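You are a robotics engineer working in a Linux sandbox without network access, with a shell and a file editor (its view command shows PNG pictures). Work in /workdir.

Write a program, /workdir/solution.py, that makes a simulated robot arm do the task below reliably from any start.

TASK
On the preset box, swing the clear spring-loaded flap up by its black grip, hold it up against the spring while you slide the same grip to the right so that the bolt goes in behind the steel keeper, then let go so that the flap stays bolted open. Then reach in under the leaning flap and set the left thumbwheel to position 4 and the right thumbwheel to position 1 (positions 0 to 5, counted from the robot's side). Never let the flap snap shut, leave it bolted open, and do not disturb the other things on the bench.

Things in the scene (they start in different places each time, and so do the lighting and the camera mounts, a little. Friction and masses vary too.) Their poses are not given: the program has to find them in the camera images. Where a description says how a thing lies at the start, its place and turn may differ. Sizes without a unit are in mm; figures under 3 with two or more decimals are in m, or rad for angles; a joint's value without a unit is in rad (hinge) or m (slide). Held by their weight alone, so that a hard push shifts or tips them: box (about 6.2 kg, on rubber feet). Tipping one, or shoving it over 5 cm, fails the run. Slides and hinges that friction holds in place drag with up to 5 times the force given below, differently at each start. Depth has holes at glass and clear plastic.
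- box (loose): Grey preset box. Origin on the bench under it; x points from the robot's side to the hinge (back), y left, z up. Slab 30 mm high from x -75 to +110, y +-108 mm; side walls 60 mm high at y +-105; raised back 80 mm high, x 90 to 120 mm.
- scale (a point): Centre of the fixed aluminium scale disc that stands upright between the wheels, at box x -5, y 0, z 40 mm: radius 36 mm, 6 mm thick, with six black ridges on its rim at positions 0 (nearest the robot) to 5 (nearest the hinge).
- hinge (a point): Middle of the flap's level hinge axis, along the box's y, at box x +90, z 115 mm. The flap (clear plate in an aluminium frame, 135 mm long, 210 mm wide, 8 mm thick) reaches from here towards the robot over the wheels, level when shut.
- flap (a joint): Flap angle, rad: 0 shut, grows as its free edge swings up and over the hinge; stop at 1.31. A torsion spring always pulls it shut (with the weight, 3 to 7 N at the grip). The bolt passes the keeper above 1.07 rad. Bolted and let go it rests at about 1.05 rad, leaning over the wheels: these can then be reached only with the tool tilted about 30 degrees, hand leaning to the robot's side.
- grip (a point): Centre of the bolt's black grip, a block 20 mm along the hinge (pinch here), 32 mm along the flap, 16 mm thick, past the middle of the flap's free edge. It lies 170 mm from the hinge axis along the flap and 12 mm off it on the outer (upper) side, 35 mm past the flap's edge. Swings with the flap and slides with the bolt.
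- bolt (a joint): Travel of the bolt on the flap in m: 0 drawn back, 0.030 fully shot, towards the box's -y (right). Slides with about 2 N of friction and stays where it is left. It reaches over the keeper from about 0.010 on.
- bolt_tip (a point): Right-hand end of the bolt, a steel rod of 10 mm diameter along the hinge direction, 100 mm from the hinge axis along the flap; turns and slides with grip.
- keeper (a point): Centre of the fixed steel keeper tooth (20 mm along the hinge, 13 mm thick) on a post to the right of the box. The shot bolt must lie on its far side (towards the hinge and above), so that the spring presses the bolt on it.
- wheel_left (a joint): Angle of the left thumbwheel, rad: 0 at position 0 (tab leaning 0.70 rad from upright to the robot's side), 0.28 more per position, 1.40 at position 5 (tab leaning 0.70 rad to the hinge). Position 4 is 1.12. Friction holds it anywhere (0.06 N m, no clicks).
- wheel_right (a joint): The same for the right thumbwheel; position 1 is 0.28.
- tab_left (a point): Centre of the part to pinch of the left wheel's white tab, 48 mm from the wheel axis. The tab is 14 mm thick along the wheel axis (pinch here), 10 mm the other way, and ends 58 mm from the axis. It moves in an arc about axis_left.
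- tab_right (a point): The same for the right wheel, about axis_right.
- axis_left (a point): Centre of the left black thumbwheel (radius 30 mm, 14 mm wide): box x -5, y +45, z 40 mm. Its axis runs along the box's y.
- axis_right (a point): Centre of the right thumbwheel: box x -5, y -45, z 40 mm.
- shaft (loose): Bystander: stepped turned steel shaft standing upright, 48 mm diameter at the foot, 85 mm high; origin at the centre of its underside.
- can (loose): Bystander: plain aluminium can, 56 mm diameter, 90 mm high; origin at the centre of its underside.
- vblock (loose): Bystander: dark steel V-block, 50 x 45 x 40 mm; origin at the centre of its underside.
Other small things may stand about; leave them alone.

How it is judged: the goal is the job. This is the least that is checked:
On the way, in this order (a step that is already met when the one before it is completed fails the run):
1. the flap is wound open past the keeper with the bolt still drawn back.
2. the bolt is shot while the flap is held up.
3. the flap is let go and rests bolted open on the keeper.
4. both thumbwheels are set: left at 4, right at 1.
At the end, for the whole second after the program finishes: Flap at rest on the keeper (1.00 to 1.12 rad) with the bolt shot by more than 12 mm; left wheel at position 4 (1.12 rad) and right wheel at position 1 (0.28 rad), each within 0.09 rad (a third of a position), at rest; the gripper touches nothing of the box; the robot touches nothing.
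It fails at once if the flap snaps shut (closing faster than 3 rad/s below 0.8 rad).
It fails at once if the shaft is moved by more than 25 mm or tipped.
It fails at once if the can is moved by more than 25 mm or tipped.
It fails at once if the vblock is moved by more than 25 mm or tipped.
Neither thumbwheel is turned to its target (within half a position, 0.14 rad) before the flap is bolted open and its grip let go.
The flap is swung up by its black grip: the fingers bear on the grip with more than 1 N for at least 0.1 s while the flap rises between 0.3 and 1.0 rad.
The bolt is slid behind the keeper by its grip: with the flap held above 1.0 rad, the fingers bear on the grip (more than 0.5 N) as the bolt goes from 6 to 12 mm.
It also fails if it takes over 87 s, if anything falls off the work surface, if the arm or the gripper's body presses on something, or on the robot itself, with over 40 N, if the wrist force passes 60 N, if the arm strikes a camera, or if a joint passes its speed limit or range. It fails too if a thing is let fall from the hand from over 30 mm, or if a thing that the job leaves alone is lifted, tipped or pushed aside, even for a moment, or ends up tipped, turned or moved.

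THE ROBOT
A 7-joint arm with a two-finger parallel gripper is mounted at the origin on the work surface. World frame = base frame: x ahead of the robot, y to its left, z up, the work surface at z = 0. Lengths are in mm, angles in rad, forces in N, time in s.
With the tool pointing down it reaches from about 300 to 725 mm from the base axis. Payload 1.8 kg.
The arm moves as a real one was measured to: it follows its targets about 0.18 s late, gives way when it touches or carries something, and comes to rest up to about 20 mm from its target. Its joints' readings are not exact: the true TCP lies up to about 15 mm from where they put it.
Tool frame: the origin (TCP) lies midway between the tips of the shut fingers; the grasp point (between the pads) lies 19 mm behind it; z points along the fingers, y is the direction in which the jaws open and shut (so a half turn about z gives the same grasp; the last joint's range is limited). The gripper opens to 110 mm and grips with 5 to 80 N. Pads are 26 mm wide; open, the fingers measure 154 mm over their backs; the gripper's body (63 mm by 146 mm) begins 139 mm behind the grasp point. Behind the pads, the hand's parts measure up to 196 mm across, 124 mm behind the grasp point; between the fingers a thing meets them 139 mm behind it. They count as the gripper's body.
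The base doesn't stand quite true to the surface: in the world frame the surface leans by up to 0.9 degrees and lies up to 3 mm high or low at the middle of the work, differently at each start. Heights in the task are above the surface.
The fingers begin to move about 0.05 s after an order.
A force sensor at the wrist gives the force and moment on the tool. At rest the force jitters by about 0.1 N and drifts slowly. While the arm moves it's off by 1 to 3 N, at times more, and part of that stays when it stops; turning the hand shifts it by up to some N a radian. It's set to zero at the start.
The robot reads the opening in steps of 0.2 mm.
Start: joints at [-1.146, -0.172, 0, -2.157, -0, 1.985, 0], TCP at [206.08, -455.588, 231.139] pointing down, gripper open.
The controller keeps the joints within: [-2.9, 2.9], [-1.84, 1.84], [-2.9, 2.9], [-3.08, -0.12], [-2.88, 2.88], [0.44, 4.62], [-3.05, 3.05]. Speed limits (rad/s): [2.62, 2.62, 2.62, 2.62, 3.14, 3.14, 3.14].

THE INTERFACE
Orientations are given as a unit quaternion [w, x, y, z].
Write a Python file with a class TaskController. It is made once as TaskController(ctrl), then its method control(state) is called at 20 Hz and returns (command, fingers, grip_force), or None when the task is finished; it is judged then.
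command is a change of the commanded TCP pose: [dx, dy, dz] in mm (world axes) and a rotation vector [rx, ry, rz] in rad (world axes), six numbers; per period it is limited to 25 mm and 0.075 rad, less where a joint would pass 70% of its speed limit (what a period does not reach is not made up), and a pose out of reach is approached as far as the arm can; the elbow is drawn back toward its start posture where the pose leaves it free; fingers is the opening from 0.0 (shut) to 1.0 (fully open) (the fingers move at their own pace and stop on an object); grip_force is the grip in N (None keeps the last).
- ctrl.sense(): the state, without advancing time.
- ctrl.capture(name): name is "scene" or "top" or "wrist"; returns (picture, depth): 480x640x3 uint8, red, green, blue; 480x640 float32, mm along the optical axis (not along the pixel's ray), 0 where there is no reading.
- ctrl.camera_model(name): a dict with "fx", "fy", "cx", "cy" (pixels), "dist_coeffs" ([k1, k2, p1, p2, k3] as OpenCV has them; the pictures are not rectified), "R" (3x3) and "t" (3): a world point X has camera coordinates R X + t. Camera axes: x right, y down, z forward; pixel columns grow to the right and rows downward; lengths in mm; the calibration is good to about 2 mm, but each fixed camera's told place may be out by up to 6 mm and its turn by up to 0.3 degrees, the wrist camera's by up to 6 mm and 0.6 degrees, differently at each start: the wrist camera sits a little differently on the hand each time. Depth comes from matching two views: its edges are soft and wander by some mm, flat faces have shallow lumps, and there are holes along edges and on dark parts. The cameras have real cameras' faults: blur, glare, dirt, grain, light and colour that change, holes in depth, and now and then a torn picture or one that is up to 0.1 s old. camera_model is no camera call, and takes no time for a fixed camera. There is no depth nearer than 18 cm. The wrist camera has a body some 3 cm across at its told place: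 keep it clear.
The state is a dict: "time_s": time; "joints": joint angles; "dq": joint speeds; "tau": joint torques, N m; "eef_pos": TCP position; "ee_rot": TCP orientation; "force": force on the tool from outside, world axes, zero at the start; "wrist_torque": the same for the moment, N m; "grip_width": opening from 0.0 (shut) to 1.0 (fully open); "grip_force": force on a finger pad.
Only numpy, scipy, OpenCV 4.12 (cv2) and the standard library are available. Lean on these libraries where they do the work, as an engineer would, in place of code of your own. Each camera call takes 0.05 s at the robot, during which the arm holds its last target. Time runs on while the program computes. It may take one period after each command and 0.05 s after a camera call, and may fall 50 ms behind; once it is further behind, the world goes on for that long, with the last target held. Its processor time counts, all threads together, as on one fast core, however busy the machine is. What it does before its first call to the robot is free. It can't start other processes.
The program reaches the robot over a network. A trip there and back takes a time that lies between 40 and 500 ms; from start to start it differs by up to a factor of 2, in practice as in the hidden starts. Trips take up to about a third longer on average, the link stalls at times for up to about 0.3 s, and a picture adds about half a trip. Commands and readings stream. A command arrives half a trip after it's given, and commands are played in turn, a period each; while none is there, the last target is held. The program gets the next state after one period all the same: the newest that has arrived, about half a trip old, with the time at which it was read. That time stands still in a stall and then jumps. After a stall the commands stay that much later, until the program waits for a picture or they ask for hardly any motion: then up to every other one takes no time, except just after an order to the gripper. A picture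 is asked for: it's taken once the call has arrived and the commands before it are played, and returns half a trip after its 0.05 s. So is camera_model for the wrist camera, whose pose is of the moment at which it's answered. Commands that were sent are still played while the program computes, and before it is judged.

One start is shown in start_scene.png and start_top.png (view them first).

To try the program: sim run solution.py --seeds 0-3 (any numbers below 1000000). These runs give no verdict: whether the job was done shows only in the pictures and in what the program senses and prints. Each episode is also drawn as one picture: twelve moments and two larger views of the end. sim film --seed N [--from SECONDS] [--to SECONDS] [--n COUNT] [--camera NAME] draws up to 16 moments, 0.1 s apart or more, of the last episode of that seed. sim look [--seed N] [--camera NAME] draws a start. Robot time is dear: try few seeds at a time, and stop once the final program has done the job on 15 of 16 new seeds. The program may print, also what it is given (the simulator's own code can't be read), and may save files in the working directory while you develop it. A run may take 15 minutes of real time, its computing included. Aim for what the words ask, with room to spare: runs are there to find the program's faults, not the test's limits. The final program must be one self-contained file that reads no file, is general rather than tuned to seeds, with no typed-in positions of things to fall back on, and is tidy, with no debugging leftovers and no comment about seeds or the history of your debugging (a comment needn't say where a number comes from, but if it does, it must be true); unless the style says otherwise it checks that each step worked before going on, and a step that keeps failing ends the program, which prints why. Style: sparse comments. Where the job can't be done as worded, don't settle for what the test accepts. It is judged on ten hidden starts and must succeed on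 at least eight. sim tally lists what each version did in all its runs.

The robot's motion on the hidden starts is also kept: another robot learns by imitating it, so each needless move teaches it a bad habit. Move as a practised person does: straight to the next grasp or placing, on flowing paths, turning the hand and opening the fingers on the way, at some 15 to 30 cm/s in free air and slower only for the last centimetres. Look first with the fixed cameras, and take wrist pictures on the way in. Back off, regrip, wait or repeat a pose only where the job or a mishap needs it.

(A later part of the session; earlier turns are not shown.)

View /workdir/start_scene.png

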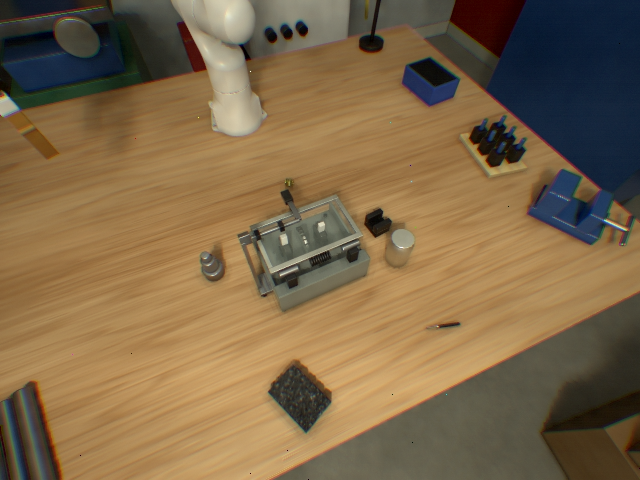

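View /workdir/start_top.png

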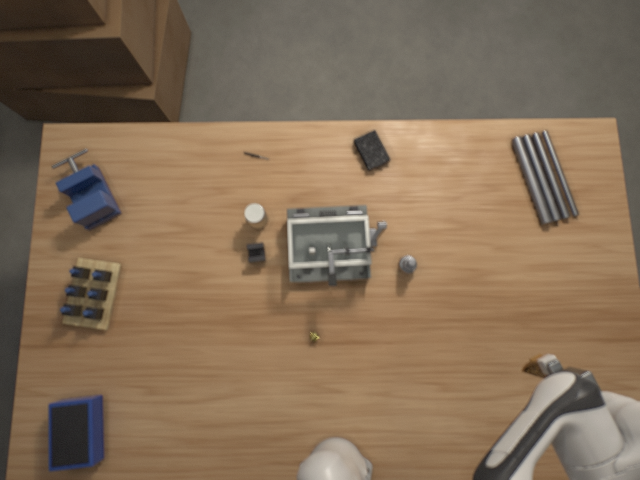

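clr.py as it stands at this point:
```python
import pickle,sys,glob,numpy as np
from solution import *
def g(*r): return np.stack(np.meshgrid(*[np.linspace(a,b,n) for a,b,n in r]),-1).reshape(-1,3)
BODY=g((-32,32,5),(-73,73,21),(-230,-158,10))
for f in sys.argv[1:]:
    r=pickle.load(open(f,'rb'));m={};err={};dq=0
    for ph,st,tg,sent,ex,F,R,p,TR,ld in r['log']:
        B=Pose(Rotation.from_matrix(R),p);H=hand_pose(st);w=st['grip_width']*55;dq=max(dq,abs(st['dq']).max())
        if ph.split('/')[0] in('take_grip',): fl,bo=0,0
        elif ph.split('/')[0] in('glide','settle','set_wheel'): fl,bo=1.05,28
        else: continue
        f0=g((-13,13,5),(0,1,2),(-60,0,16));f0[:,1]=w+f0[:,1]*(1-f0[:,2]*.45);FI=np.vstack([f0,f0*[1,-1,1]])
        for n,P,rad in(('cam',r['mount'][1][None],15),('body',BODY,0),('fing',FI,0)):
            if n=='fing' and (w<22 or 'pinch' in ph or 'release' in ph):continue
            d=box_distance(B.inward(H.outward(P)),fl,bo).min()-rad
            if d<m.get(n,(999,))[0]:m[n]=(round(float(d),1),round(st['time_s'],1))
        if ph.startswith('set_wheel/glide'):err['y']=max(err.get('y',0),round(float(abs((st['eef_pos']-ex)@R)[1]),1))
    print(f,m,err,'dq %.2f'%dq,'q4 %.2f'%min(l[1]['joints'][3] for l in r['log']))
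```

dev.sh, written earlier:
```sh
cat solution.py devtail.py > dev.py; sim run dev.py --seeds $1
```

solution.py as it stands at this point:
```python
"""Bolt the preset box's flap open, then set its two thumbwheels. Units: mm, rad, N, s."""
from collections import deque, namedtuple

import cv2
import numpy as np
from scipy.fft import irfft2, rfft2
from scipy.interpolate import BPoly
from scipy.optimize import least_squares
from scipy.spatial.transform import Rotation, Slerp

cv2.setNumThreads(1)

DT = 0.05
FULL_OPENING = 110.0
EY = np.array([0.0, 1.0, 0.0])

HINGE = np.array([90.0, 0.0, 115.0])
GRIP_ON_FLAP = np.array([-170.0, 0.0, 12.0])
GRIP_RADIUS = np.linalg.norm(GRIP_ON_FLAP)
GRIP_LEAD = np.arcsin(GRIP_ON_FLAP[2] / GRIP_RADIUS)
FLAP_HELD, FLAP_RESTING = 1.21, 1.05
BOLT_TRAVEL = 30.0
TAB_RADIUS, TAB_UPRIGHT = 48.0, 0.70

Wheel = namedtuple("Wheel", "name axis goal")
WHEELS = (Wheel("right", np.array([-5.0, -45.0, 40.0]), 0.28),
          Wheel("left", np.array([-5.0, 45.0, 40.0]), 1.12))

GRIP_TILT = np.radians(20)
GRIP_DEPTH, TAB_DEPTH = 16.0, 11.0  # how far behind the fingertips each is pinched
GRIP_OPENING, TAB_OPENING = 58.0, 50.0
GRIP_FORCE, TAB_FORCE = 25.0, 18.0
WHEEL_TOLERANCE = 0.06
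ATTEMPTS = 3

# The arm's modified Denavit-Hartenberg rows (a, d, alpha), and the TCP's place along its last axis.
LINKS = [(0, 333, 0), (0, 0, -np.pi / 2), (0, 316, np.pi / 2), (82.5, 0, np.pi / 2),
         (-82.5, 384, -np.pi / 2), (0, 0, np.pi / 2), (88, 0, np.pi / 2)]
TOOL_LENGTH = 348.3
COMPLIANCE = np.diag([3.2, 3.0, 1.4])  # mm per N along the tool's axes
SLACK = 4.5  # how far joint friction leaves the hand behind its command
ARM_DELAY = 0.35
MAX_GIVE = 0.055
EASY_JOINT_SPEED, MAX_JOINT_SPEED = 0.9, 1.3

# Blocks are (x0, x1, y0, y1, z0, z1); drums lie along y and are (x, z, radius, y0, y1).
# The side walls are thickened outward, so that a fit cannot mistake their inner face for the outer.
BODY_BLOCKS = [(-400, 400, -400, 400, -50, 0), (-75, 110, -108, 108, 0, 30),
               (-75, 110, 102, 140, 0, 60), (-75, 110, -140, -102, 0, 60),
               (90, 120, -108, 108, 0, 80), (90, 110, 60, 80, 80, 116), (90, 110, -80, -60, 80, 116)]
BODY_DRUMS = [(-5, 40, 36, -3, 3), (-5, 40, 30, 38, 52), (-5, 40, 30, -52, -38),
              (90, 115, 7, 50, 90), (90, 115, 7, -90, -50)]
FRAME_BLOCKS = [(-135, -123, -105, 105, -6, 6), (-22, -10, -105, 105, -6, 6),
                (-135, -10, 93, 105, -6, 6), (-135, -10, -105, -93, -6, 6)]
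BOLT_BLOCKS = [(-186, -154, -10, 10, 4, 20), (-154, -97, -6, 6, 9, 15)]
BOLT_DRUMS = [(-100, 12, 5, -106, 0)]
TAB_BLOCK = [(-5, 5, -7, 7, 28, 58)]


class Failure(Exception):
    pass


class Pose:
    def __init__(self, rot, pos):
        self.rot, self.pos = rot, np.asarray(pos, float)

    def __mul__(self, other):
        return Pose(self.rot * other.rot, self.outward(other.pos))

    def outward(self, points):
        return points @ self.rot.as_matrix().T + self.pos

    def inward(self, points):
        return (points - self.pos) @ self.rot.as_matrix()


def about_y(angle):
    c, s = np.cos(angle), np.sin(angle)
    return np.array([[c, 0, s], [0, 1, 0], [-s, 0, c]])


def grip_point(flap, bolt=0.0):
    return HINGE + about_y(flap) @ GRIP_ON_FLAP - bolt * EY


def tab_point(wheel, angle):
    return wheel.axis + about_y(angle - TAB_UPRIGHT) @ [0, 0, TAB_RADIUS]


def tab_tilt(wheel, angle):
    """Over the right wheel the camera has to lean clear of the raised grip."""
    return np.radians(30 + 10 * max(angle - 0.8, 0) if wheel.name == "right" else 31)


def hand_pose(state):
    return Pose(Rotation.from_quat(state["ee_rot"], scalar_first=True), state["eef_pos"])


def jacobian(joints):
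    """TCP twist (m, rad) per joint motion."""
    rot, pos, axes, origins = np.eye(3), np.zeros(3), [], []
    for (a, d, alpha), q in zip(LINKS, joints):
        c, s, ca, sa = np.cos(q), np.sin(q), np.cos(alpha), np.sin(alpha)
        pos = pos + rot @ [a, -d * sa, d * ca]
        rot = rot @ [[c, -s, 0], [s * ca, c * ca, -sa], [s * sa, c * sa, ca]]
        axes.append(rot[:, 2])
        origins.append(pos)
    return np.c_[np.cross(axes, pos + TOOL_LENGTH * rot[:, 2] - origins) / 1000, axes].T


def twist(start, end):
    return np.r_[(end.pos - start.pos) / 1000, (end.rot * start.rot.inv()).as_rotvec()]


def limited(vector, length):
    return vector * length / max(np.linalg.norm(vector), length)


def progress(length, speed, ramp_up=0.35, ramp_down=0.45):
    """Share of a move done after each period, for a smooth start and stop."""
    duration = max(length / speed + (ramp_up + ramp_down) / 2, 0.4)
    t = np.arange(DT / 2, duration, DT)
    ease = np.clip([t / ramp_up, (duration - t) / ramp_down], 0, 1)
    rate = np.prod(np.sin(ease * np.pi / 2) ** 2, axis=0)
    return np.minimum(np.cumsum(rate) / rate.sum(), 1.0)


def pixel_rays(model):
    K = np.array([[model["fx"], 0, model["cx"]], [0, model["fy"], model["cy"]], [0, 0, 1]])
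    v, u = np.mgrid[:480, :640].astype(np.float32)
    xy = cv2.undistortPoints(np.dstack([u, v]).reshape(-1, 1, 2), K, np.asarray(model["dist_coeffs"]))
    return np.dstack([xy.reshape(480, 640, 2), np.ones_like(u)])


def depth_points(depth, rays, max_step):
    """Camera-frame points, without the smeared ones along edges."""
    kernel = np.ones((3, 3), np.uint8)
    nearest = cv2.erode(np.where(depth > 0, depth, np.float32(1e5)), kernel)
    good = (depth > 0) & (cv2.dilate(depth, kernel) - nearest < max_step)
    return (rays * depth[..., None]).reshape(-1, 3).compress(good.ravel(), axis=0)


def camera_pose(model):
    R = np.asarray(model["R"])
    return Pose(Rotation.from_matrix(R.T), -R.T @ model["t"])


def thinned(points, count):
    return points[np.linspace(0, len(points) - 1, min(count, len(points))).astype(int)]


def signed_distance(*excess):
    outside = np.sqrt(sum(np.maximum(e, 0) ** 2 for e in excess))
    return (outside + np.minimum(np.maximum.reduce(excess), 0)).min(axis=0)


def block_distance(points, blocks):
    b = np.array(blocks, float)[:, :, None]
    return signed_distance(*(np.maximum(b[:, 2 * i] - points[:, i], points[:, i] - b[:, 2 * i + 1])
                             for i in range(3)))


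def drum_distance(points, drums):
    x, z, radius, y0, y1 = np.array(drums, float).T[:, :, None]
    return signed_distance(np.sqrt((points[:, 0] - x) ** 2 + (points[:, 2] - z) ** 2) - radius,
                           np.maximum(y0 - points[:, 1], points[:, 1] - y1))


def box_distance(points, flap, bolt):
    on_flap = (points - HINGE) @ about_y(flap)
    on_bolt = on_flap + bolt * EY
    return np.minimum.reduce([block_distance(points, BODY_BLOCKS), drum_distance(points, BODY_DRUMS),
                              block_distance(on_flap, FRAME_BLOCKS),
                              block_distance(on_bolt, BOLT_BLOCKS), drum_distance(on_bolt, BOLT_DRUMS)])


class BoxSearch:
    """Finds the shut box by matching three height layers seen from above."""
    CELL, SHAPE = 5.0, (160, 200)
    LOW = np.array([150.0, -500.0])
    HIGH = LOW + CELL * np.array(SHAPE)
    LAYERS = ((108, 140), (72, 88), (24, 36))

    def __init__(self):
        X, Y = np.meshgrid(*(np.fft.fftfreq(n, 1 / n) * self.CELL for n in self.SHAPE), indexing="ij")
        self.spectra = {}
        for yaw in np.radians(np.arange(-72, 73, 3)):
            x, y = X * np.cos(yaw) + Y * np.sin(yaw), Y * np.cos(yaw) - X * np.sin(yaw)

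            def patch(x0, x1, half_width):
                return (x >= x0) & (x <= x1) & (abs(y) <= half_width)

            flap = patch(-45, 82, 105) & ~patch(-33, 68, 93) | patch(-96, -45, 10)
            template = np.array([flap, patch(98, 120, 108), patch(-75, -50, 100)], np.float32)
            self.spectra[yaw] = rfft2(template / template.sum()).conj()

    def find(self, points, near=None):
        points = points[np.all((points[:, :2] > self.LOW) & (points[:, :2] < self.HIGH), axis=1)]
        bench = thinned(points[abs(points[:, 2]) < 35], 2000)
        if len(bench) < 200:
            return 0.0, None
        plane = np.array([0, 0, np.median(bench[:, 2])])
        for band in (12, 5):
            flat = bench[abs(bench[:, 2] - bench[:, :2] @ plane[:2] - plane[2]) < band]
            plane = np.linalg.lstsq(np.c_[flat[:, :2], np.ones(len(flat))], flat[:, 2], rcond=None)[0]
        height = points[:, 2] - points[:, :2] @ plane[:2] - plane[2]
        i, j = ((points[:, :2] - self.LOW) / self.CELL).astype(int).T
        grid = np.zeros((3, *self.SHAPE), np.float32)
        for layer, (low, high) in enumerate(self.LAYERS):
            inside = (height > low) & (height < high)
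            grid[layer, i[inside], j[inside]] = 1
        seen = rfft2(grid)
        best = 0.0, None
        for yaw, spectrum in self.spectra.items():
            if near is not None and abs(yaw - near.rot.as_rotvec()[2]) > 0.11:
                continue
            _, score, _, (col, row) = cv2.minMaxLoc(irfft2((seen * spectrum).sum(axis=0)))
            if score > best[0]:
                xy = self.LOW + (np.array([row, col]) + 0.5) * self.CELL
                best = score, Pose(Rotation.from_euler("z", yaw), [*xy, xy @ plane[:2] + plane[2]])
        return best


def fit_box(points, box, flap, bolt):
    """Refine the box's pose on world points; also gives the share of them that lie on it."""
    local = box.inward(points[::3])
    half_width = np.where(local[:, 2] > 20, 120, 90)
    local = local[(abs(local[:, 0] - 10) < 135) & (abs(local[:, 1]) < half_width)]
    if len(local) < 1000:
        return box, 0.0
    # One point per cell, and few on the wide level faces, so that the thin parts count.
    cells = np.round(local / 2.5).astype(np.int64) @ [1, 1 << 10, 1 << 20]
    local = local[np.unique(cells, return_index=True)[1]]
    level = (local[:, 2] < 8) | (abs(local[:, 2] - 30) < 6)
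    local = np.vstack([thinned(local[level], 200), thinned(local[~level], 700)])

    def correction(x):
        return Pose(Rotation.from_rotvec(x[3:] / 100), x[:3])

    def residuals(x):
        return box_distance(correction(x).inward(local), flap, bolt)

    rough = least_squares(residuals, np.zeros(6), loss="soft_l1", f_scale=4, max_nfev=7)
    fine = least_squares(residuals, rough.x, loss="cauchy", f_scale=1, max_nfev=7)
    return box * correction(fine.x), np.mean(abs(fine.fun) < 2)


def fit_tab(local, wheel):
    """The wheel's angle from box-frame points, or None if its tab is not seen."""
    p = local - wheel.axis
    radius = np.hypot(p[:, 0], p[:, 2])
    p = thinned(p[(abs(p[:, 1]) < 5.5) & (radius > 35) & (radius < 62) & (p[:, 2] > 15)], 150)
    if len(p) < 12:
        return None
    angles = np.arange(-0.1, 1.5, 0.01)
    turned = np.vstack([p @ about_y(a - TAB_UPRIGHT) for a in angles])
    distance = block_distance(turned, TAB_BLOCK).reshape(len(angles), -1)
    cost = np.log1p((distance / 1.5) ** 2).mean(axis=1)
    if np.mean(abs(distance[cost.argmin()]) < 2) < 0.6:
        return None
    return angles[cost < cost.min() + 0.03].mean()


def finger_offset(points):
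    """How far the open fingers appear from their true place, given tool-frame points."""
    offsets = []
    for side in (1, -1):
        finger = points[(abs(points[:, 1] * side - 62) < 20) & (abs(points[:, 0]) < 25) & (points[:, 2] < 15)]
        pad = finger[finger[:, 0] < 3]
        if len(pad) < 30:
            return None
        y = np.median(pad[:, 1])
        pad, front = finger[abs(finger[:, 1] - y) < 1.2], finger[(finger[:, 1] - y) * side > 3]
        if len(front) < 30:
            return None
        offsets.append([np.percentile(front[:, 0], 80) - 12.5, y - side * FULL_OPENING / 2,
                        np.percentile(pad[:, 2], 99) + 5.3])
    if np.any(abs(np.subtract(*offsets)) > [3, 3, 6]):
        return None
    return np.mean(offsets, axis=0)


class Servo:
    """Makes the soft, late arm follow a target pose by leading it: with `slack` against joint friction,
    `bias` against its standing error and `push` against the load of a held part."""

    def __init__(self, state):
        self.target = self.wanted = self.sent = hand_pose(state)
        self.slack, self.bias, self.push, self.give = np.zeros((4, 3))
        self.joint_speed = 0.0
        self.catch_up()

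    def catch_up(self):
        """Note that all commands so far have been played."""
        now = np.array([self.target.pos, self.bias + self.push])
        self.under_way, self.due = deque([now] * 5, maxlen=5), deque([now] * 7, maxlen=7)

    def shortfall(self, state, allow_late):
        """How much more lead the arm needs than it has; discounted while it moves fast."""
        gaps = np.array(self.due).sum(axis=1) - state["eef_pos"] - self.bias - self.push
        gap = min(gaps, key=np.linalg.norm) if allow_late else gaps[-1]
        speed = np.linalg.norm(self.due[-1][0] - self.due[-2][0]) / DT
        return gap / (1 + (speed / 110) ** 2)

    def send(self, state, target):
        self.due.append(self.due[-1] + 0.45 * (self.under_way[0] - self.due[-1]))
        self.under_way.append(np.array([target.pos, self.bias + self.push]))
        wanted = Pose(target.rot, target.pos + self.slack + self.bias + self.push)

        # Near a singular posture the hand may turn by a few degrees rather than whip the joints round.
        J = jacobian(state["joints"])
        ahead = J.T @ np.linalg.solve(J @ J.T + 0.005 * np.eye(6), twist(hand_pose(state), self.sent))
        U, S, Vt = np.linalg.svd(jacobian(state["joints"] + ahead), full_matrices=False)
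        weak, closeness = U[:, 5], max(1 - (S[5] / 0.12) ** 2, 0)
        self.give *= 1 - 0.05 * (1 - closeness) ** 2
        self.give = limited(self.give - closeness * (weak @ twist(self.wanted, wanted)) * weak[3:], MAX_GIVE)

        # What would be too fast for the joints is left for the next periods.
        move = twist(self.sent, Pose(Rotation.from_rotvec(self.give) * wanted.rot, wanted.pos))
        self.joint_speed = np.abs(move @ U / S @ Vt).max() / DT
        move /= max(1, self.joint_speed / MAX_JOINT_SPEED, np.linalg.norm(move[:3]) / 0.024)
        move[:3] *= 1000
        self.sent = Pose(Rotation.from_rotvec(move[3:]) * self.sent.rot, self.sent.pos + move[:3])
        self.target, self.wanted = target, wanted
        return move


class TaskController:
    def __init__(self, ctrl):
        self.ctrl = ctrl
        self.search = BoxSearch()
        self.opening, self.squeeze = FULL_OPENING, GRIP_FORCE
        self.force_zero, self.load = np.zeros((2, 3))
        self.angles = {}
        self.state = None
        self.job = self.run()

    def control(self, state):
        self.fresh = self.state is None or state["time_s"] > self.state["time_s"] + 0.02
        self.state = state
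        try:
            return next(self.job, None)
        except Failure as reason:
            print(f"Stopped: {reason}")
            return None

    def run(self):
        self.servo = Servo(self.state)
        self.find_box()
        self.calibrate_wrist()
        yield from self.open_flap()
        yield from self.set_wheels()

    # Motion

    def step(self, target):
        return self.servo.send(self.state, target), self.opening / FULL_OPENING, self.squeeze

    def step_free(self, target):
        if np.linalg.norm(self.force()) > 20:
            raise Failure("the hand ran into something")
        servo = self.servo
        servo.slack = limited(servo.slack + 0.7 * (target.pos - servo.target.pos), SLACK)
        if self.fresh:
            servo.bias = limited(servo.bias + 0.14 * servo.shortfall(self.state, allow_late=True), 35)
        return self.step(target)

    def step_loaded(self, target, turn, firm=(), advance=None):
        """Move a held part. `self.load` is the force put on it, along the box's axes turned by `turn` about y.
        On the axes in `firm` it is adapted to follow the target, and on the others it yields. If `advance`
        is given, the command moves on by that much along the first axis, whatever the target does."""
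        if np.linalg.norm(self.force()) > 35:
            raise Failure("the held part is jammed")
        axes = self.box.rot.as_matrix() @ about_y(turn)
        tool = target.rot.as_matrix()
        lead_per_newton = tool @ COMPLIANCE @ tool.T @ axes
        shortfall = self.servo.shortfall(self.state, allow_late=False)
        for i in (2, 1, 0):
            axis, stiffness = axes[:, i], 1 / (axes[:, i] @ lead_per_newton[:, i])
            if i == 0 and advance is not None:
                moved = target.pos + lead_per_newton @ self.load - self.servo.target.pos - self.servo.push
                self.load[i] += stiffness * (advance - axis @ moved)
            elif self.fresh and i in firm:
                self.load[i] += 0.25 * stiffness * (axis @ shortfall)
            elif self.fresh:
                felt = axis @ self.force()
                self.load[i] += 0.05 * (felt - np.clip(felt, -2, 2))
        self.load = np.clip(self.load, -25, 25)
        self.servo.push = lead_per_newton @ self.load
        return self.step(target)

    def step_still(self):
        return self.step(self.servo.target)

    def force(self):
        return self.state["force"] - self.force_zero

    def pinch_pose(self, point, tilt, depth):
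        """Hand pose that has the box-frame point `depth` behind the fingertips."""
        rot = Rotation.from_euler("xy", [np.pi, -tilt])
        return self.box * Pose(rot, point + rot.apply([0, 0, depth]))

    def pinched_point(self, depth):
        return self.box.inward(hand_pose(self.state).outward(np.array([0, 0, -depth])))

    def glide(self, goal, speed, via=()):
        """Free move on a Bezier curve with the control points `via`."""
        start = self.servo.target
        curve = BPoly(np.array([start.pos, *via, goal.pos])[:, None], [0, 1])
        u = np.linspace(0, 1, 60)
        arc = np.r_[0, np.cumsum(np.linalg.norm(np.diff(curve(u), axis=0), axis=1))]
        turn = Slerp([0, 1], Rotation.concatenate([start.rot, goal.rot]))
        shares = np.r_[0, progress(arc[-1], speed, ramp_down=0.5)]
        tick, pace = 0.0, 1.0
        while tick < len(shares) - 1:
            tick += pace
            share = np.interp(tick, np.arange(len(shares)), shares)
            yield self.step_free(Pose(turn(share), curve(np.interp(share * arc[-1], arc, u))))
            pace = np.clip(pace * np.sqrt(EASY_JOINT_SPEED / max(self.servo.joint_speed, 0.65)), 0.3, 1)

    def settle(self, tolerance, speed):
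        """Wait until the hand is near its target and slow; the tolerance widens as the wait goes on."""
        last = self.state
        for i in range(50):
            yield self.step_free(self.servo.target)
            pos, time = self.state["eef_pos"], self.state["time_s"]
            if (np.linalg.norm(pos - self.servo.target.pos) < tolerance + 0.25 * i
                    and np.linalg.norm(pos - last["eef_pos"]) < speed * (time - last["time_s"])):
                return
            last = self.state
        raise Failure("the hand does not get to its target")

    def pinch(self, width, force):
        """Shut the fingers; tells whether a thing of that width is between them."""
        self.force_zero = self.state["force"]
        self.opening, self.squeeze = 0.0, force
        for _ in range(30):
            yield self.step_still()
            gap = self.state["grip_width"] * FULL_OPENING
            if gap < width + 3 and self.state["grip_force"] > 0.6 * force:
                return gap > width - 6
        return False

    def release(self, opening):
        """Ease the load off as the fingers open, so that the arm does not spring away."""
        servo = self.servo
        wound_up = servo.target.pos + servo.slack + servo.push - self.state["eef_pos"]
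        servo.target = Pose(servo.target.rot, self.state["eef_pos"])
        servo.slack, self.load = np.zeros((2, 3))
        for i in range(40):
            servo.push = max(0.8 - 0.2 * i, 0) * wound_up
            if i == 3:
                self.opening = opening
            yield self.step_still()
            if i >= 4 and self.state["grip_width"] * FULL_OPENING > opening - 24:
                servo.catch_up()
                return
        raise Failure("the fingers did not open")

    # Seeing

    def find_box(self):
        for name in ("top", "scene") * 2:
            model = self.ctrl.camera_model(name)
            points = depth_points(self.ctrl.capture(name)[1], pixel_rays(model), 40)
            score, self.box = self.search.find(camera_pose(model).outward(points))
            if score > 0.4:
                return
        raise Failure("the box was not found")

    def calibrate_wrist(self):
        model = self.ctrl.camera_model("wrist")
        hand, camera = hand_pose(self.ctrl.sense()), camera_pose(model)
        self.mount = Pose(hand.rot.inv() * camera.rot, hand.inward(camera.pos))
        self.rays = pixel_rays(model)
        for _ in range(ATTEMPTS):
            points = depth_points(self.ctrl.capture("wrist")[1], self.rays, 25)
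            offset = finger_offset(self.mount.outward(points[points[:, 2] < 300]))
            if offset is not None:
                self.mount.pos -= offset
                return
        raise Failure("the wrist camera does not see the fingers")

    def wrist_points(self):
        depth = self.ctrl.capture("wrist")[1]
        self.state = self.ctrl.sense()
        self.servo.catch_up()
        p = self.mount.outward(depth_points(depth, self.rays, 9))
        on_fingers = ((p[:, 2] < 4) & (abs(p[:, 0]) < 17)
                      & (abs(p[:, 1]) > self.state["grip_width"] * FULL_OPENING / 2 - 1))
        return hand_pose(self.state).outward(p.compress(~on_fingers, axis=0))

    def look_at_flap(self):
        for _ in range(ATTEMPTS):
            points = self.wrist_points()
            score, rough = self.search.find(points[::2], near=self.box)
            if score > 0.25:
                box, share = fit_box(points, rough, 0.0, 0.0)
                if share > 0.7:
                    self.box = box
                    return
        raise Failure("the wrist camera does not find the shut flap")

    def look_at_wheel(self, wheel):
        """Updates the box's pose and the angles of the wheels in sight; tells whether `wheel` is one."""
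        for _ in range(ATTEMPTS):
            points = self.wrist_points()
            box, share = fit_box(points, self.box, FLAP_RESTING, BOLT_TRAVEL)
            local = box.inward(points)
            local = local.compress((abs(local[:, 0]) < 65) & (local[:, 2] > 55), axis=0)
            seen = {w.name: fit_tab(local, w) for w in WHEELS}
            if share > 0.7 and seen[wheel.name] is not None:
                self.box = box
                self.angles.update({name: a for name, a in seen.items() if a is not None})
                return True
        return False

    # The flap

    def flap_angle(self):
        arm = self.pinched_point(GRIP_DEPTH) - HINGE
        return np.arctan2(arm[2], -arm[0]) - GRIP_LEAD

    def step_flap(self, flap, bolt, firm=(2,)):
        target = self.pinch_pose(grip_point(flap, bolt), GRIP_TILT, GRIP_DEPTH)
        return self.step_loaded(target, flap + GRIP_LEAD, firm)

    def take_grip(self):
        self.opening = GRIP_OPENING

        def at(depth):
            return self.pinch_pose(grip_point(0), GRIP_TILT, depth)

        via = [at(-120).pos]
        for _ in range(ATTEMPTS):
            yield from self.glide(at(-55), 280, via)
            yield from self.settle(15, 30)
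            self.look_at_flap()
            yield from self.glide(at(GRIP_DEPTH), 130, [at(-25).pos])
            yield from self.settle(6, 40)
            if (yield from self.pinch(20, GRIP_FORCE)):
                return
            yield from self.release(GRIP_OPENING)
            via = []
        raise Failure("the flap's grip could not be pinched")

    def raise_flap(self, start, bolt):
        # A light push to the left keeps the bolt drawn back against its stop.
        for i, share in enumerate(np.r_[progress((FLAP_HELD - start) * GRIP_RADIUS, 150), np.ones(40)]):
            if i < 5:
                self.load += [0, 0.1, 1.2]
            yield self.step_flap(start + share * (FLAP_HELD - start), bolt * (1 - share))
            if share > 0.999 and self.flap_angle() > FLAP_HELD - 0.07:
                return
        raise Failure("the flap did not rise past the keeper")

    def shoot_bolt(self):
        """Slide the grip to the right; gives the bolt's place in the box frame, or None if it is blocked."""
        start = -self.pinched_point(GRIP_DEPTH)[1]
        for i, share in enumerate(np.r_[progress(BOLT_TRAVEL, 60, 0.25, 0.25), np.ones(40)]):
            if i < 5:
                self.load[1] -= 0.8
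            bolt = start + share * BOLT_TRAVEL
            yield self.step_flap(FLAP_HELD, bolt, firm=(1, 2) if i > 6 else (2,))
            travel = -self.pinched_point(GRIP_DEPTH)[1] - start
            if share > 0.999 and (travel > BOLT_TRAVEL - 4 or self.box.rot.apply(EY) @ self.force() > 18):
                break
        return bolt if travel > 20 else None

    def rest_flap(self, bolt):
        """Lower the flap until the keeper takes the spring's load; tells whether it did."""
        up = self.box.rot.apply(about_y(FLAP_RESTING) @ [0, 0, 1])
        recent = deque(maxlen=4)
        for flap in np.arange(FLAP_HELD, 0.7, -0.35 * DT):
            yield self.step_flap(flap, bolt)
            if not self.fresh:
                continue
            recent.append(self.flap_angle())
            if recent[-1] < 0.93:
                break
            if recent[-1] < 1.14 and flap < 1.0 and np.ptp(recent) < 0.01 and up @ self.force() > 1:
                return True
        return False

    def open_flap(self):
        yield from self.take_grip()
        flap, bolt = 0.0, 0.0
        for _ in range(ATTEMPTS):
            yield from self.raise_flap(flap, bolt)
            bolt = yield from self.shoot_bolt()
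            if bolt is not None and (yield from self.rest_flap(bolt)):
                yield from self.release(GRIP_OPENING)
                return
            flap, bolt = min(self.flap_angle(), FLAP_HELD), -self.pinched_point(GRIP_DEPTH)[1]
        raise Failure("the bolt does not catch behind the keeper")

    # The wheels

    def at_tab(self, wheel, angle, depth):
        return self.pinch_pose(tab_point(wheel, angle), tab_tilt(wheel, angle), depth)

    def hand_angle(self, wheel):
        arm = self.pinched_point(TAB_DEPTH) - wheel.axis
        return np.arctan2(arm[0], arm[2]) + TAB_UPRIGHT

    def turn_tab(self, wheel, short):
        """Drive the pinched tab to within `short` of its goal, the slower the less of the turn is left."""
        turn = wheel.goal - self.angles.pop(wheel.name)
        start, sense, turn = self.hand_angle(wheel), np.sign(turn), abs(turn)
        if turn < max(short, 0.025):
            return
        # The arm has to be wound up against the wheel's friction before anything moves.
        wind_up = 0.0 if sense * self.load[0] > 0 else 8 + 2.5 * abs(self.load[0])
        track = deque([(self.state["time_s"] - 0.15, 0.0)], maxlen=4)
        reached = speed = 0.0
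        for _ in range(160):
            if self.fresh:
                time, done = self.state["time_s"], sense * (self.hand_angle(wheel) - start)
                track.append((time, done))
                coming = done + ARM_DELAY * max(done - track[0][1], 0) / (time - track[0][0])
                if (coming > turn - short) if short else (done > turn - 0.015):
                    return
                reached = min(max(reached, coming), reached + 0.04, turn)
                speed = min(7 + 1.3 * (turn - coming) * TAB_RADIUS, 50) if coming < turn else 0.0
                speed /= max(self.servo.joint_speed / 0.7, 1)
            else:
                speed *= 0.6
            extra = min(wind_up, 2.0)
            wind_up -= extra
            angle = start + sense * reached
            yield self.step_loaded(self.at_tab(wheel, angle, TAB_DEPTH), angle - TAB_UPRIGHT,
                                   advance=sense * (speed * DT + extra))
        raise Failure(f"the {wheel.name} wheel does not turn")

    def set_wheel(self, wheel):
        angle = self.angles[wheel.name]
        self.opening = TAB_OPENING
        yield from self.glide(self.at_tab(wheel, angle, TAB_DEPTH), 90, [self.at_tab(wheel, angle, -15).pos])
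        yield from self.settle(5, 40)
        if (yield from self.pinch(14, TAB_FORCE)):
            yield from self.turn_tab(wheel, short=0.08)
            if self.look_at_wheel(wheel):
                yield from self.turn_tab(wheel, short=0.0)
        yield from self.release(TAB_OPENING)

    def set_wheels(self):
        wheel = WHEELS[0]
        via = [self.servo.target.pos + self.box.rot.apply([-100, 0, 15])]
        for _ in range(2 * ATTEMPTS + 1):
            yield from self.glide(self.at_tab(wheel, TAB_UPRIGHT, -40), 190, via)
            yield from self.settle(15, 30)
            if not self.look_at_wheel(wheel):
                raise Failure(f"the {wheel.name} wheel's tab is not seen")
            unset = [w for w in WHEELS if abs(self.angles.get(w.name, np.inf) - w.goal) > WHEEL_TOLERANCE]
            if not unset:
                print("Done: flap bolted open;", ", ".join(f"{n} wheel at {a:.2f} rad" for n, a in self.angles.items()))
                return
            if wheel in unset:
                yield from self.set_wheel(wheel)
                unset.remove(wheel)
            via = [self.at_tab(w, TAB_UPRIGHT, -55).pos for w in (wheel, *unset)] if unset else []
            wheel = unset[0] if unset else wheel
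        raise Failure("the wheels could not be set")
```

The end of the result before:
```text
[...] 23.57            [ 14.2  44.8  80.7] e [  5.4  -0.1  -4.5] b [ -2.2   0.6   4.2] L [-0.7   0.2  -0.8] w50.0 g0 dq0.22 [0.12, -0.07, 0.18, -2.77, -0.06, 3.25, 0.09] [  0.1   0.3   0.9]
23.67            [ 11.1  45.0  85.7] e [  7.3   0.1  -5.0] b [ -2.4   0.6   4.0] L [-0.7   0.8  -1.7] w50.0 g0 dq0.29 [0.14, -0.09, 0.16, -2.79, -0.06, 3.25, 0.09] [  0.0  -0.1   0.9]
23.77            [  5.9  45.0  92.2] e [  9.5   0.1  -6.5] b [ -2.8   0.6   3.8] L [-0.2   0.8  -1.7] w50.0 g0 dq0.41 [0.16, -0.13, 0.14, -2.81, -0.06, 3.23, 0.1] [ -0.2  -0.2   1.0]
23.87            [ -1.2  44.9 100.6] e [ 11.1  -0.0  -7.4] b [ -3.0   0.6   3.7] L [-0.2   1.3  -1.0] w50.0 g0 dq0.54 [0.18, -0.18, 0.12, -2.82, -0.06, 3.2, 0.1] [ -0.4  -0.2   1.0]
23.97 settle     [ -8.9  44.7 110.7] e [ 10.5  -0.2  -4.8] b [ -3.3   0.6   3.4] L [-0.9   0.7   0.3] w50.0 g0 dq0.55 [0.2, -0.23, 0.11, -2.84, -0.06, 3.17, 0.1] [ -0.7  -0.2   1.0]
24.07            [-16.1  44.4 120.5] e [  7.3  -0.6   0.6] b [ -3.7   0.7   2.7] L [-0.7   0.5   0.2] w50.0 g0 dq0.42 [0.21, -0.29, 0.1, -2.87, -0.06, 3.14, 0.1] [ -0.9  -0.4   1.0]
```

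```bash
cd /workdir; python3 - <<'E'
s=open('solution.py').read()
def rep(a,b):
    global s
    assert s.count(a)==1,(s.count(a),a);s=s.replace(a,b)
rep("""        self.give = limited(self.give - closeness * (weak @ twist(self.wanted, wanted)) * weak[3:], MAX_GIVE)
""","""        spared = closeness * (weak @ twist(self.wanted, wanted))
        self.give = limited(self.give - spared * weak[3:] / (weak[3:] @ weak[3:] + 0.01), MAX_GIVE)
""")
rep("MAX_GIVE = 0.055","MAX_GIVE = 0.07")
open('solution.py','w').write(s)
E
python3 -c "
from solution import *
np.set_printoptions(precision=3,suppress=True)
for q in([-0.88,-0.23,0.95,-2.8,-0.44,3.19,0.76],[-1.34,-0.15,1.35,-2.67,-0.63,3.15,0.88],[-0.1,-0.06,0.42,-2.76,0.04,3.24,0.02],[.19,-.13,.17,-2.87,.14,3.29,-.05],[-.34,-.32,.44,-2.84,-.28,3.08,.62]):
  U,S,V=np.linalg.svd(jacobian(q),full_matrices=False);print(S,U[:,5],V[5])
"
mv d/run* d/old; bash dev.sh 0,5 | grep -v drawn; python3 clr.py d/run*
```

```text
[2.05  1.68  1.112 0.265 0.229 0.037] [ 0.454  0.1   -0.855 -0.138 -0.172 -0.065] [-0.697  0.034  0.679  0.056 -0.123  0.112  0.146]
[2.059 1.554 1.272 0.297 0.197 0.026] [-0.562 -0.014  0.821  0.042  0.085  0.014] [ 0.708  0.018 -0.695 -0.051  0.059 -0.063 -0.073]
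[2.048 1.95  0.727 0.25  0.212 0.018] [-0.234 -0.609  0.492  0.467  0.163  0.297] [ 0.685 -0.031 -0.669 -0.02   0.202 -0.024 -0.199]
[2.041 1.977 0.618 0.253 0.171 0.043] [ 0.005 -0.693  0.043  0.607  0.107  0.371] [ 0.595 -0.02  -0.762 -0.039 -0.245  0.01   0.055]
[2.031 1.882 0.803 0.244 0.239 0.074] [ 0.421  0.293 -0.761 -0.286 -0.205 -0.182] [-0.59   0.215  0.592  0.081 -0.294  0.206  0.348]
seed 0: ran (24.85 s, 0.54 s of it while the program computed)
  peaks (forces smoothed over 0.04 s; joint_speed as a share of its limit): {'wrist_N': 11.42, 'joint_speed': 0.31}
  printed:
      fit d [ 1.4 -2.2  0.2] rot [ 0.1 -0.7 -0.8] share 0.91  84ms
      fit d [-2.6  4.  -1.1] rot [0.1 0.3 0.3] share 0.88  84ms right 0.765 left 0.445
      fit d [-2.4  1.  -1.1] rot [0.1 0.2 0.3] share 0.89  80ms right 0.425 left None
      fit d [3.8 0.2 0.8] rot [ 0.1 -0.1 -0.2] share 0.87  84ms right 0.27 left 0.455
      fit d [ 0.9 -1.5 -1.3] rot [0.1 0.  0.1] share 0.93  80ms right 0.275 left 0.89
      fit d [-3.5  1.  -0.4] rot [0.  0.2 0. ] share 0.88  76ms right 0.275 left 1.16
    Done: flap bolted open; right wheel at 0.27 rad, left wheel at 1.16 rad
    d/run_525_-014.pkl yaw -12 glide@0.0 settle@2.7 glide@3.0 settle@4.2 pinch@4.4 raise_flap@4.6 shoot_bolt@6.5 rest_flap@7.7 release@8.8 glide@9.1 settle@10.6 glide@10.8 settle@12.0 pinch@12.2 turn_tab@12.4 release@15.8 glide@16.1 settle@17.1 glide@17.6 settle@18.7 pinch@18.9 turn_tab@19.3 release@21.5 glide@21.8 settle@22.6
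seed 5: ran (25.47 s, 0.47 s of it while the program computed)
  peaks (forces smoothed over 0.04 s; joint_speed as a share of its limit): {'wrist_N': 11.68, 'joint_speed': 0.32}
  printed:
      fit d [ 3.9 -0.8  0.4] rot [-0.2 -0.9 -1. ] share 0.93  76ms
      fit d [-0.3  3.2 -0.9] rot [0.2 0.1 0.6] share 0.87  80ms right 1.03 left 0.405
      fit d [-1.5  3.4 -0.2] rot [0.4 0.3 0.1] share 0.89  88ms right 0.445 left None
      fit d [ 2.1 -1.2  1.4] rot [-0.1 -0.1 -0.1] share 0.87  72ms right 0.27 left 0.41
      fit d [ 1.5  1.6 -0.8] rot [ 0.1 -0.1  0.1] share 0.90  72ms right 0.275 left 0.885
      fit d [-2.7 -1.3 -0.5] rot [-0.2  0.1 -0. ] share 0.88  76ms right 0.27 left 1.145
    Done: flap bolted open; right wheel at 0.27 rad, left wheel at 1.14 rad
    d/run_524_+118.pkl yaw 15 glide@0.0 settle@3.1 glide@3.5 settle@4.8 pinch@4.9 raise_flap@5.2 shoot_bolt@7.0 rest_flap@8.1 release@9.3 glide@9.8 settle@11.2 glide@11.5 settle@13.0 pinch@13.1 turn_tab@13.4 release@16.7 glide@17.0 settle@18.1 glide@18.5 settle@19.7 pinch@19.9 turn_tab@20.2 release@22.3 glide@22.7 settle@23.5
2 run
d/run_524_+118.pkl {'cam': (31.3, 13.6), 'body': (47.9, 22.9), 'fing': (8.4, 13.1)} {'y': 8.8} dq 0.93 q4 -2.93
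d/run_525_-014.pkl {'cam': (35.9, 12.3), 'body': (37.0, 21.9), 'fing': (9.5, 18.9)} {'y': 9.6} dq 0.95 q4 -2.97
```

```bash
cd /workdir; python3 - <<'E'
s=open('solution.py').read()
a="if (coming > turn - short) if short else (done > turn - 0.015):"
assert a in s
s=s.replace(a,"if (coming if short else (done + coming) / 2) > turn - short - 0.01:")
open('solution.py','w').write(s)
E
mv d/run* d/old; bash dev.sh 7-12 | grep -v drawn; python3 clr.py d/run*
```

```text
seed 7: ran (25.63 s, 0.56 s of it while the program computed)
  peaks (forces smoothed over 0.04 s; joint_speed as a share of its limit): {'wrist_N': 10.24, 'joint_speed': 0.52}
  printed:
      fit d [ 1.7 -2.8  0.7] rot [-0.2 -1.2 -0.8] share 0.92  84ms
      fit d [-4.3  5.3 -3.5] rot [0.3 0.6 0.7] share 0.87  80ms right 1.245 left 0.525
      fit d [-4.4  1.4 -1.4] rot [0.2 0.8 0. ] share 0.89  79ms right 0.56 left None
      fit d [ 5.5 -1.6  1.9] rot [ 0.1 -0.6 -0.1] share 0.87  74ms right 0.285 left 0.505
      fit d [ 2.1 -1.9 -1.1] rot [-0. -0. -0.] share 0.93  71ms right 0.29 left 0.86
      fit d [-3.5  0.8  0.8] rot [ 0.   0.3 -0.1] share 0.88  77ms right 0.295 left 1.15
    Done: flap bolted open; right wheel at 0.29 rad, left wheel at 1.15 rad
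    d/run_500_+114.pkl yaw -9 glide@0.0 settle@3.0 glide@3.5 settle@4.7 pinch@4.9 raise_flap@5.2 shoot_bolt@7.0 rest_flap@8.3 release@9.2 glide@9.6 settle@11.0 glide@11.2 settle@12.8 pinch@13.0 turn_tab@13.4 release@16.4 glide@16.8 settle@18.0 glide@18.4 settle@19.7 pinch@19.9 turn_tab@20.2 release@22.2 glide@22.6 settle@23.4
seed 8: ran (30.67 s, 0.74 s of it while the program computed)
  peaks (forces smoothed over 0.04 s; joint_speed as a share of its limit): {'wrist_N': 13.11, 'joint_speed': 0.32}
  printed:
      fit d [-1.  -1.9 -0. ] rot [-1.1 -0.6  1.2] share 0.91  80ms
      fit d [-3.7  5.2 -2.6] rot [0.4 0.7 0.5] share 0.87  75ms right 0.975 left 0.48
      fit d [-3.3  1.  -1.3] rot [0.  0.3 0.2] share 0.90  85ms right 0.435 left None
      fit d [4.  0.9 1.9] rot [ 0.2 -0.5 -0.2] share 0.88  68ms right 0.32 left 0.515
      fit d [ 4.  -1.1 -1.9] rot [0.1 0.2 0.3] share 0.94  80ms right 0.315 left 0.85
      fit d [-5.7  0.2  1. ] rot [-0.1  0.3 -0.4] share 0.88  68ms right 0.315 left 1.205
      fit d [ 1.1 -0.2 -0.8] rot [-0.1 -0.8  0.2] share 0.90  78ms right 0.325 left 1.215
      fit d [-0.5  1.   1.2] rot [ 0.1  0.7 -0.1] share 0.87  80ms right 0.32 left 1.105
    Done: flap bolted open; right wheel at 0.32 rad, left wheel at 1.10 rad
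    d/run_548_+028.pkl yaw -13 glide@0.0 settle@2.9 glide@3.4 settle@4.8 pinch@5.0 raise_flap@5.3 shoot_bolt@7.1 rest_flap@8.5 release@9.5 glide@9.9 settle@11.3 glide@11.5 settle@12.9 pinch@13.1 turn_tab@13.4 release@16.0 glide@16.4 settle@17.4 glide@17.8 settle@19.1 pinch@19.3 turn_tab@19.6 release@21.7 glide@22.0 settle@22.8 glide@23.2 settle@24.6 pinch@24.7 turn_tab@25.0 release@26.9 glide@27.4 settle@28.2
seed 9: ran (23.84 s, 0.59 s of it while the program computed)
  peaks (forces smoothed over 0.04 s; joint_speed as a share of its limit): {'wrist_N': 10.21, 'joint_speed': 0.28}
  printed:
      fit d [-0.2 -4.3  0.3] rot [-1.6  0.1 -0.3] share 0.92  75ms
      fit d [ 0.2  1.4 -0.7] rot [-0.   0.2  0.3] share 0.87  82ms right 0.765 left 0.59
      fit d [-3.7  1.3 -1. ] rot [0.1 0.3 0.1] share 0.90  72ms right 0.5 left None
      fit d [4.7 0.7 3.1] rot [ 0.2 -0.3 -0.1] share 0.87  80ms right 0.225 left 0.6
      fit d [ 3.4  0.9 -0.5] rot [ 0.1 -0.1  0.3] share 0.89  83ms right 0.235 left 0.875
      fit d [-2.9  0.5 -0. ] rot [-0.1 -0.  -0.3] share 0.84  71ms right 0.24 left 1.145
    Done: flap bolted open; right wheel at 0.24 rad, left wheel at 1.14 rad
    d/run_528_-096.pkl yaw 12 glide@0.0 settle@2.4 glide@2.7 settle@3.9 pinch@4.1 raise_flap@4.4 shoot_bolt@6.2 rest_flap@7.2 release@8.3 glide@8.7 settle@10.0 glide@10.3 settle@11.5 pinch@11.7 turn_tab@12.0 release@15.0 glide@15.4 settle@16.5 glide@16.8 settle@18.1 pinch@18.2 turn_tab@18.6 release@20.5 glide@20.9 settle@21.6
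seed 10: ran (24.27 s, 0.54 s of it while the program computed)
  peaks (forces smoothed over 0.04 s; joint_speed as a share of its limit): {'wrist_N': 14.18, 'joint_speed': 0.32}
  printed:
      fit d [0.7 0.3 0.3] rot [-0.6  0.1 -0.6] share 0.91  83ms
      fit d [-0.1 -0.   0.4] rot [-0.4  0.3  0.6] share 0.88  72ms right 1.195 left None
      fit d [-2.4  0.9 -1.3] rot [0.1 0.3 0. ] share 0.90  80ms right 0.505 left 0.15
      fit d [ 3.8 -0.1  2.3] rot [ 0.3 -0.3 -0.3] share 0.86  78ms right 0.315 left 0.125
      fit d [ 2.9  2.3 -0.5] rot [-0.  -0.1  0.3] share 0.89  84ms right 0.315 left 0.805
      fit d [-3.6  0.2 -0.7] rot [-0.   0.1 -0.1] share 0.88  72ms right 0.325 left 1.13
    Done: flap bolted open; right wheel at 0.32 rad, left wheel at 1.13 rad
    d/run_549_-153.pkl yaw -3 glide@0.0 settle@2.3 glide@2.6 settle@3.9 pinch@4.0 raise_flap@4.3 shoot_bolt@6.2 rest_flap@7.5 release@8.5 glide@9.1 settle@10.5 glide@10.9 settle@12.6 pinch@12.8 turn_tab@13.1 release@15.5 glide@15.8 settle@16.9 glide@17.1 settle@18.3 pinch@18.5 turn_tab@18.8 release@21.2 glide@21.5 settle@22.3
seed 11: ran (25.44 s, 0.44 s of it while the program computed)
  peaks (forces smoothed over 0.04 s; joint_speed as a share of its limit): {'wrist_N': 13.08, 'joint_speed': 0.29}
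  printed:
      fit d [ 1.1 -4.6  0.3] rot [-0.9 -1.7  1.3] share 0.92  74ms
      fit d [-6.9  2.6 -5.6] rot [0.1 0.7 0.4] share 0.90  68ms right 0.935 left 0.685
      fit d [-1.9 -0.5 -0.9] rot [ 0.   0.3 -0. ] share 0.92  72ms right 0.535 left None
      fit d [4.1 1.  2.6] rot [ 0.3 -0.3 -0.1] share 0.87  75ms right 0.245 left 0.68
      fit d [ 0.1 -0.6 -1.1] rot [ 0.   0.2 -0. ] share 0.89  72ms right 0.25 left 0.95
      fit d [-0.6 -0.2  0.8] rot [-0.1  0.1 -0. ] share 0.86  80ms right 0.255 left 1.115
    Done: flap bolted open; right wheel at 0.25 rad, left wheel at 1.11 rad
    d/run_547_+027.pkl yaw -28 glide@0.0 settle@2.9 glide@3.2 settle@4.4 pinch@4.8 raise_flap@5.2 shoot_bolt@7.1 rest_flap@8.5 release@9.5 glide@10.0 settle@11.4 glide@11.8 settle@13.3 pinch@13.4 turn_tab@13.8 release@16.7 glide@17.1 settle@18.2 glide@18.7 settle@20.0 pinch@20.2 turn_tab@20.4 release@22.1 glide@22.5 settle@23.3
seed 12: ran (24.97 s, 0.42 s of it while the program computed)
  peaks (forces smoothed over 0.04 s; joint_speed as a share of its limit): {'wrist_N': 12.92, 'joint_speed': 0.33}
  printed:
      fit d [ 4.9 -2.9  0.6] rot [-0.9 -1.7 -0.2] share 0.92  72ms
      fit d [-5.8  5.6 -4.3] rot [0.5 0.7 0.7] share 0.86  76ms right 0.735 left 0.775
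      fit d [-2.  -0.9 -0.7] rot [0.  0.3 0.1] share 0.90  80ms right 0.485 left 0.765
      fit d [3.8 0.4 0.4] rot [ 0.  -0.3 -0.1] share 0.87  76ms right 0.245 left 0.775
      fit d [ 1.2 -1.9 -1.2] rot [ 0.  -0.  -0.1] share 0.93  68ms right 0.255 left 0.91
      fit d [-2.8  0.9  0.9] rot [-0.   0.3  0.1] share 0.87  72ms right 0.245 left 1.18
    Done: flap bolted open; right wheel at 0.24 rad, left wheel at 1.18 rad
    d/run_521_+188.pkl yaw 3 glide@0.0 settle@3.3 glide@3.8 settle@5.1 pinch@5.3 raise_flap@5.6 shoot_bolt@7.5 rest_flap@8.7 release@9.7 glide@10.2 settle@11.6 glide@11.9 settle@13.2 pinch@13.4 turn_tab@13.8 release@16.7 glide@17.1 settle@18.1 glide@18.5 settle@19.9 pinch@20.0 turn_tab@20.3 release@21.7 glide@22.1 settle@22.9
6 run
d/run_500_+114.pkl {'cam': (21.0, 13.3), 'body': (37.6, 22.4), 'fing': (6.4, 19.7)} {'y': 12.1} dq 1.35 q4 -3.01
d/run_521_+188.pkl {'cam': (33.6, 13.6), 'body': (37.3, 21.9), 'fing': (6.8, 10.2)} {'y': 11.8} dq 1.03 q4 -2.83
d/run_528_-096.pkl {'cam': (32.4, 11.9), 'body': (46.5, 20.7), 'fing': (4.3, 9.2)} {'y': 5.9} dq 0.79 q4 -2.86
d/run_547_+027.pkl {'cam': (26.8, 13.6), 'body': (49.2, 13.8), 'fing': (4.7, 10.0)} {'y': 9.9} dq 0.78 q4 -2.78
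d/run_548_+028.pkl {'cam': (28.5, 13.6), 'body': (36.5, 25.0), 'fing': (6.5, 24.7)} {'y': 11.7} dq 0.91 q4 -2.83
d/run_549_-153.pkl {'cam': (21.7, 12.9), 'body': (43.0, 13.1), 'fing': (5.1, 9.9)} {'y': 5.9} dq 0.83 q4 -2.79
```

```bash
cd /workdir; cat > lw.py <<'E'
import pickle,sys,numpy as np
from solution import *
for f in sys.argv[1:]:
    r=pickle.load(open(f,'rb'));print(f);last=None;o=[]
    for i,(ph,st,tg,sent,ex,F,R,p,TR,ld) in enumerate(r['log']):
        if not ph.endswith(('turn_tab','set_wheel/release')):
            if o:print(' '.join(o),'\n');o=[]
            last=None;continue
        B=Pose(Rotation.from_matrix(R),p);a=B.inward(hand_pose(st).outward(np.array([0,0,-11.])))-[-5,0,40];an=np.arctan2(a[0],a[2])+.7
        key=(ph,tuple(p))
        if key!=last:o.append('\n|%s %.2f r=%.0f'%(ph[-7:],st['time_s'],np.hypot(a[0],a[2])))
        if key!=last or i%2==0:o.append('%.2f(%.0f)'%(an,ld[0]))
        last=key
E
python3 lw.py d/run_548* d/run_521* d/run_528* d/run_549*
```

```text
d/run_548_+028.pkl

|urn_tab 13.40 r=50 0.96(-2) 0.96(-6) 0.96(-9) 0.95(-11) 0.95(-13) 0.94(-14) 0.92(-14) 0.87(-13) 0.79(-13) 0.72(-12) 0.66(-11) 0.60(-10) 0.55(-10) 0.52(-10) 0.51(-10) 0.48(-11) 0.46(-11) 0.43(-11) 
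|urn_tab 15.15 r=50 0.48(-12) 0.40(-11) 0.40(-11) 0.39(-11) 0.37(-11) 0.35(-11) 0.33(-11) 
|release 16.02 r=50 0.32(0) 0.31(0) 0.30(0) 0.31(0) 


|urn_tab 19.57 r=49 0.55(1) 0.55(4) 0.55(6) 0.56(7) 0.60(7) 0.65(7) 0.72(6) 0.78(6) 0.85(5) 
|urn_tab 20.42 r=51 0.79(4) 0.95(4) 0.95(5) 0.95(6) 0.97(6) 0.99(5) 1.03(4) 1.07(3) 1.11(3) 
|release 21.67 r=51 1.13(0) 1.14(0) 1.17(0) 1.17(0) 


|urn_tab 25.02 r=47 1.21(-2) 1.21(-5) 1.21(-6) 1.21(-7) 1.21(-7) 1.21(-8) 1.21(-9) 1.20(-9) 1.20(-10) 1.20(-10) 1.19(-10) 1.19(-11) 1.19(-11) 1.19(-12) 1.18(-12) 1.17(-12) 1.16(-11) 
|release 26.89 r=47 1.15(0) 1.14(0) 1.13(0) 1.11(0) 1.10(0) 1.10(0) 

d/run_521_+188.pkl

|urn_tab 13.80 r=52 0.74(-1) 0.74(-4) 0.73(-6) 0.73(-8) 0.73(-9) 0.73(-10) 0.72(-11) 0.71(-11) 0.69(-11) 0.65(-10) 0.60(-10) 0.55(-9) 
|urn_tab 15.00 r=53 0.54(-11) 0.47(-11) 0.47(-11) 0.46(-12) 0.44(-11) 0.41(-10) 0.38(-10) 0.35(-10) 0.33(-10) 0.33(-10) 0.33(-10) 0.33(-10) 0.33(-11) 0.31(-11) 
|release 16.67 r=52 0.31(0) 0.30(0) 0.28(0) 0.27(0) 0.27(0) 


|urn_tab 20.32 r=48 0.82(1) 0.82(2) 0.82(5) 0.82(6) 0.84(6) 0.89(5) 
|urn_tab 20.82 r=50 0.88(5) 1.00(4) 1.01(3) 1.02(4) 1.04(4) 1.06(4) 1.09(3) 
|release 21.70 r=49 1.12(0) 1.14(0) 1.16(0) 1.17(0) 

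d/run_528_-096.pkl

|urn_tab 11.97 r=51 0.75(-1) 0.75(-3) 0.75(-6) 0.75(-6) 0.75(-7) 0.75(-9) 0.75(-10) 0.74(-11) 0.73(-12) 0.70(-11) 0.66(-11) 0.61(-10) 
|urn_tab 13.11 r=51 0.61(-10) 0.49(-10) 0.49(-10) 0.49(-10) 0.45(-10) 0.42(-9) 0.40(-9) 0.37(-9) 0.36(-9) 0.34(-9) 0.33(-9) 0.32(-9) 0.32(-9) 0.32(-10) 0.32(-10) 0.32(-10) 
|release 15.02 r=51 0.31(0) 0.29(0) 0.27(0) 0.27(0) 0.27(0) 


|urn_tab 18.55 r=47 0.57(2) 0.59(2) 0.59(5) 0.59(6) 0.59(8) 0.61(8) 0.64(8) 0.69(7) 0.74(7) 0.79(6) 
|urn_tab 19.45 r=47 0.76(7) 0.90(7) 0.92(6) 0.93(6) 0.93(7) 0.95(7) 0.98(6) 1.01(6) 
|release 20.48 r=46 1.04(0) 1.07(0) 1.09(0) 1.09(0) 

d/run_549_-153.pkl

|urn_tab 13.14 r=49 1.19(-2) 1.19(-7) 1.19(-11) 1.19(-14) 1.19(-16) 1.16(-17) 1.12(-17) 1.05(-16) 0.97(-15) 0.88(-14) 0.79(-13) 0.72(-12) 0.64(-11) 0.59(-10) 
|urn_tab 14.48 r=49 0.60(-11) 0.51(-10) 0.50(-10) 0.49(-11) 0.47(-11) 0.45(-10) 0.42(-9) 0.38(-9) 
|release 15.50 r=49 0.36(0) 0.34(0) 0.34(0) 0.34(0) 


|urn_tab 18.80 r=49 0.14(1) 0.14(4) 0.14(6) 0.15(7) 0.17(8) 0.20(8) 0.23(9) 0.29(9) 0.36(9) 0.45(9) 0.54(8) 0.64(8) 0.73(7) 
|urn_tab 20.10 r=49 0.74(7) 0.87(6) 0.88(6) 0.89(7) 0.92(6) 0.95(5) 0.99(5) 1.03(4) 1.06(4) 
|release 21.17 r=48 1.07(0) 1.08(0) 1.09(0) 1.09(0)
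```

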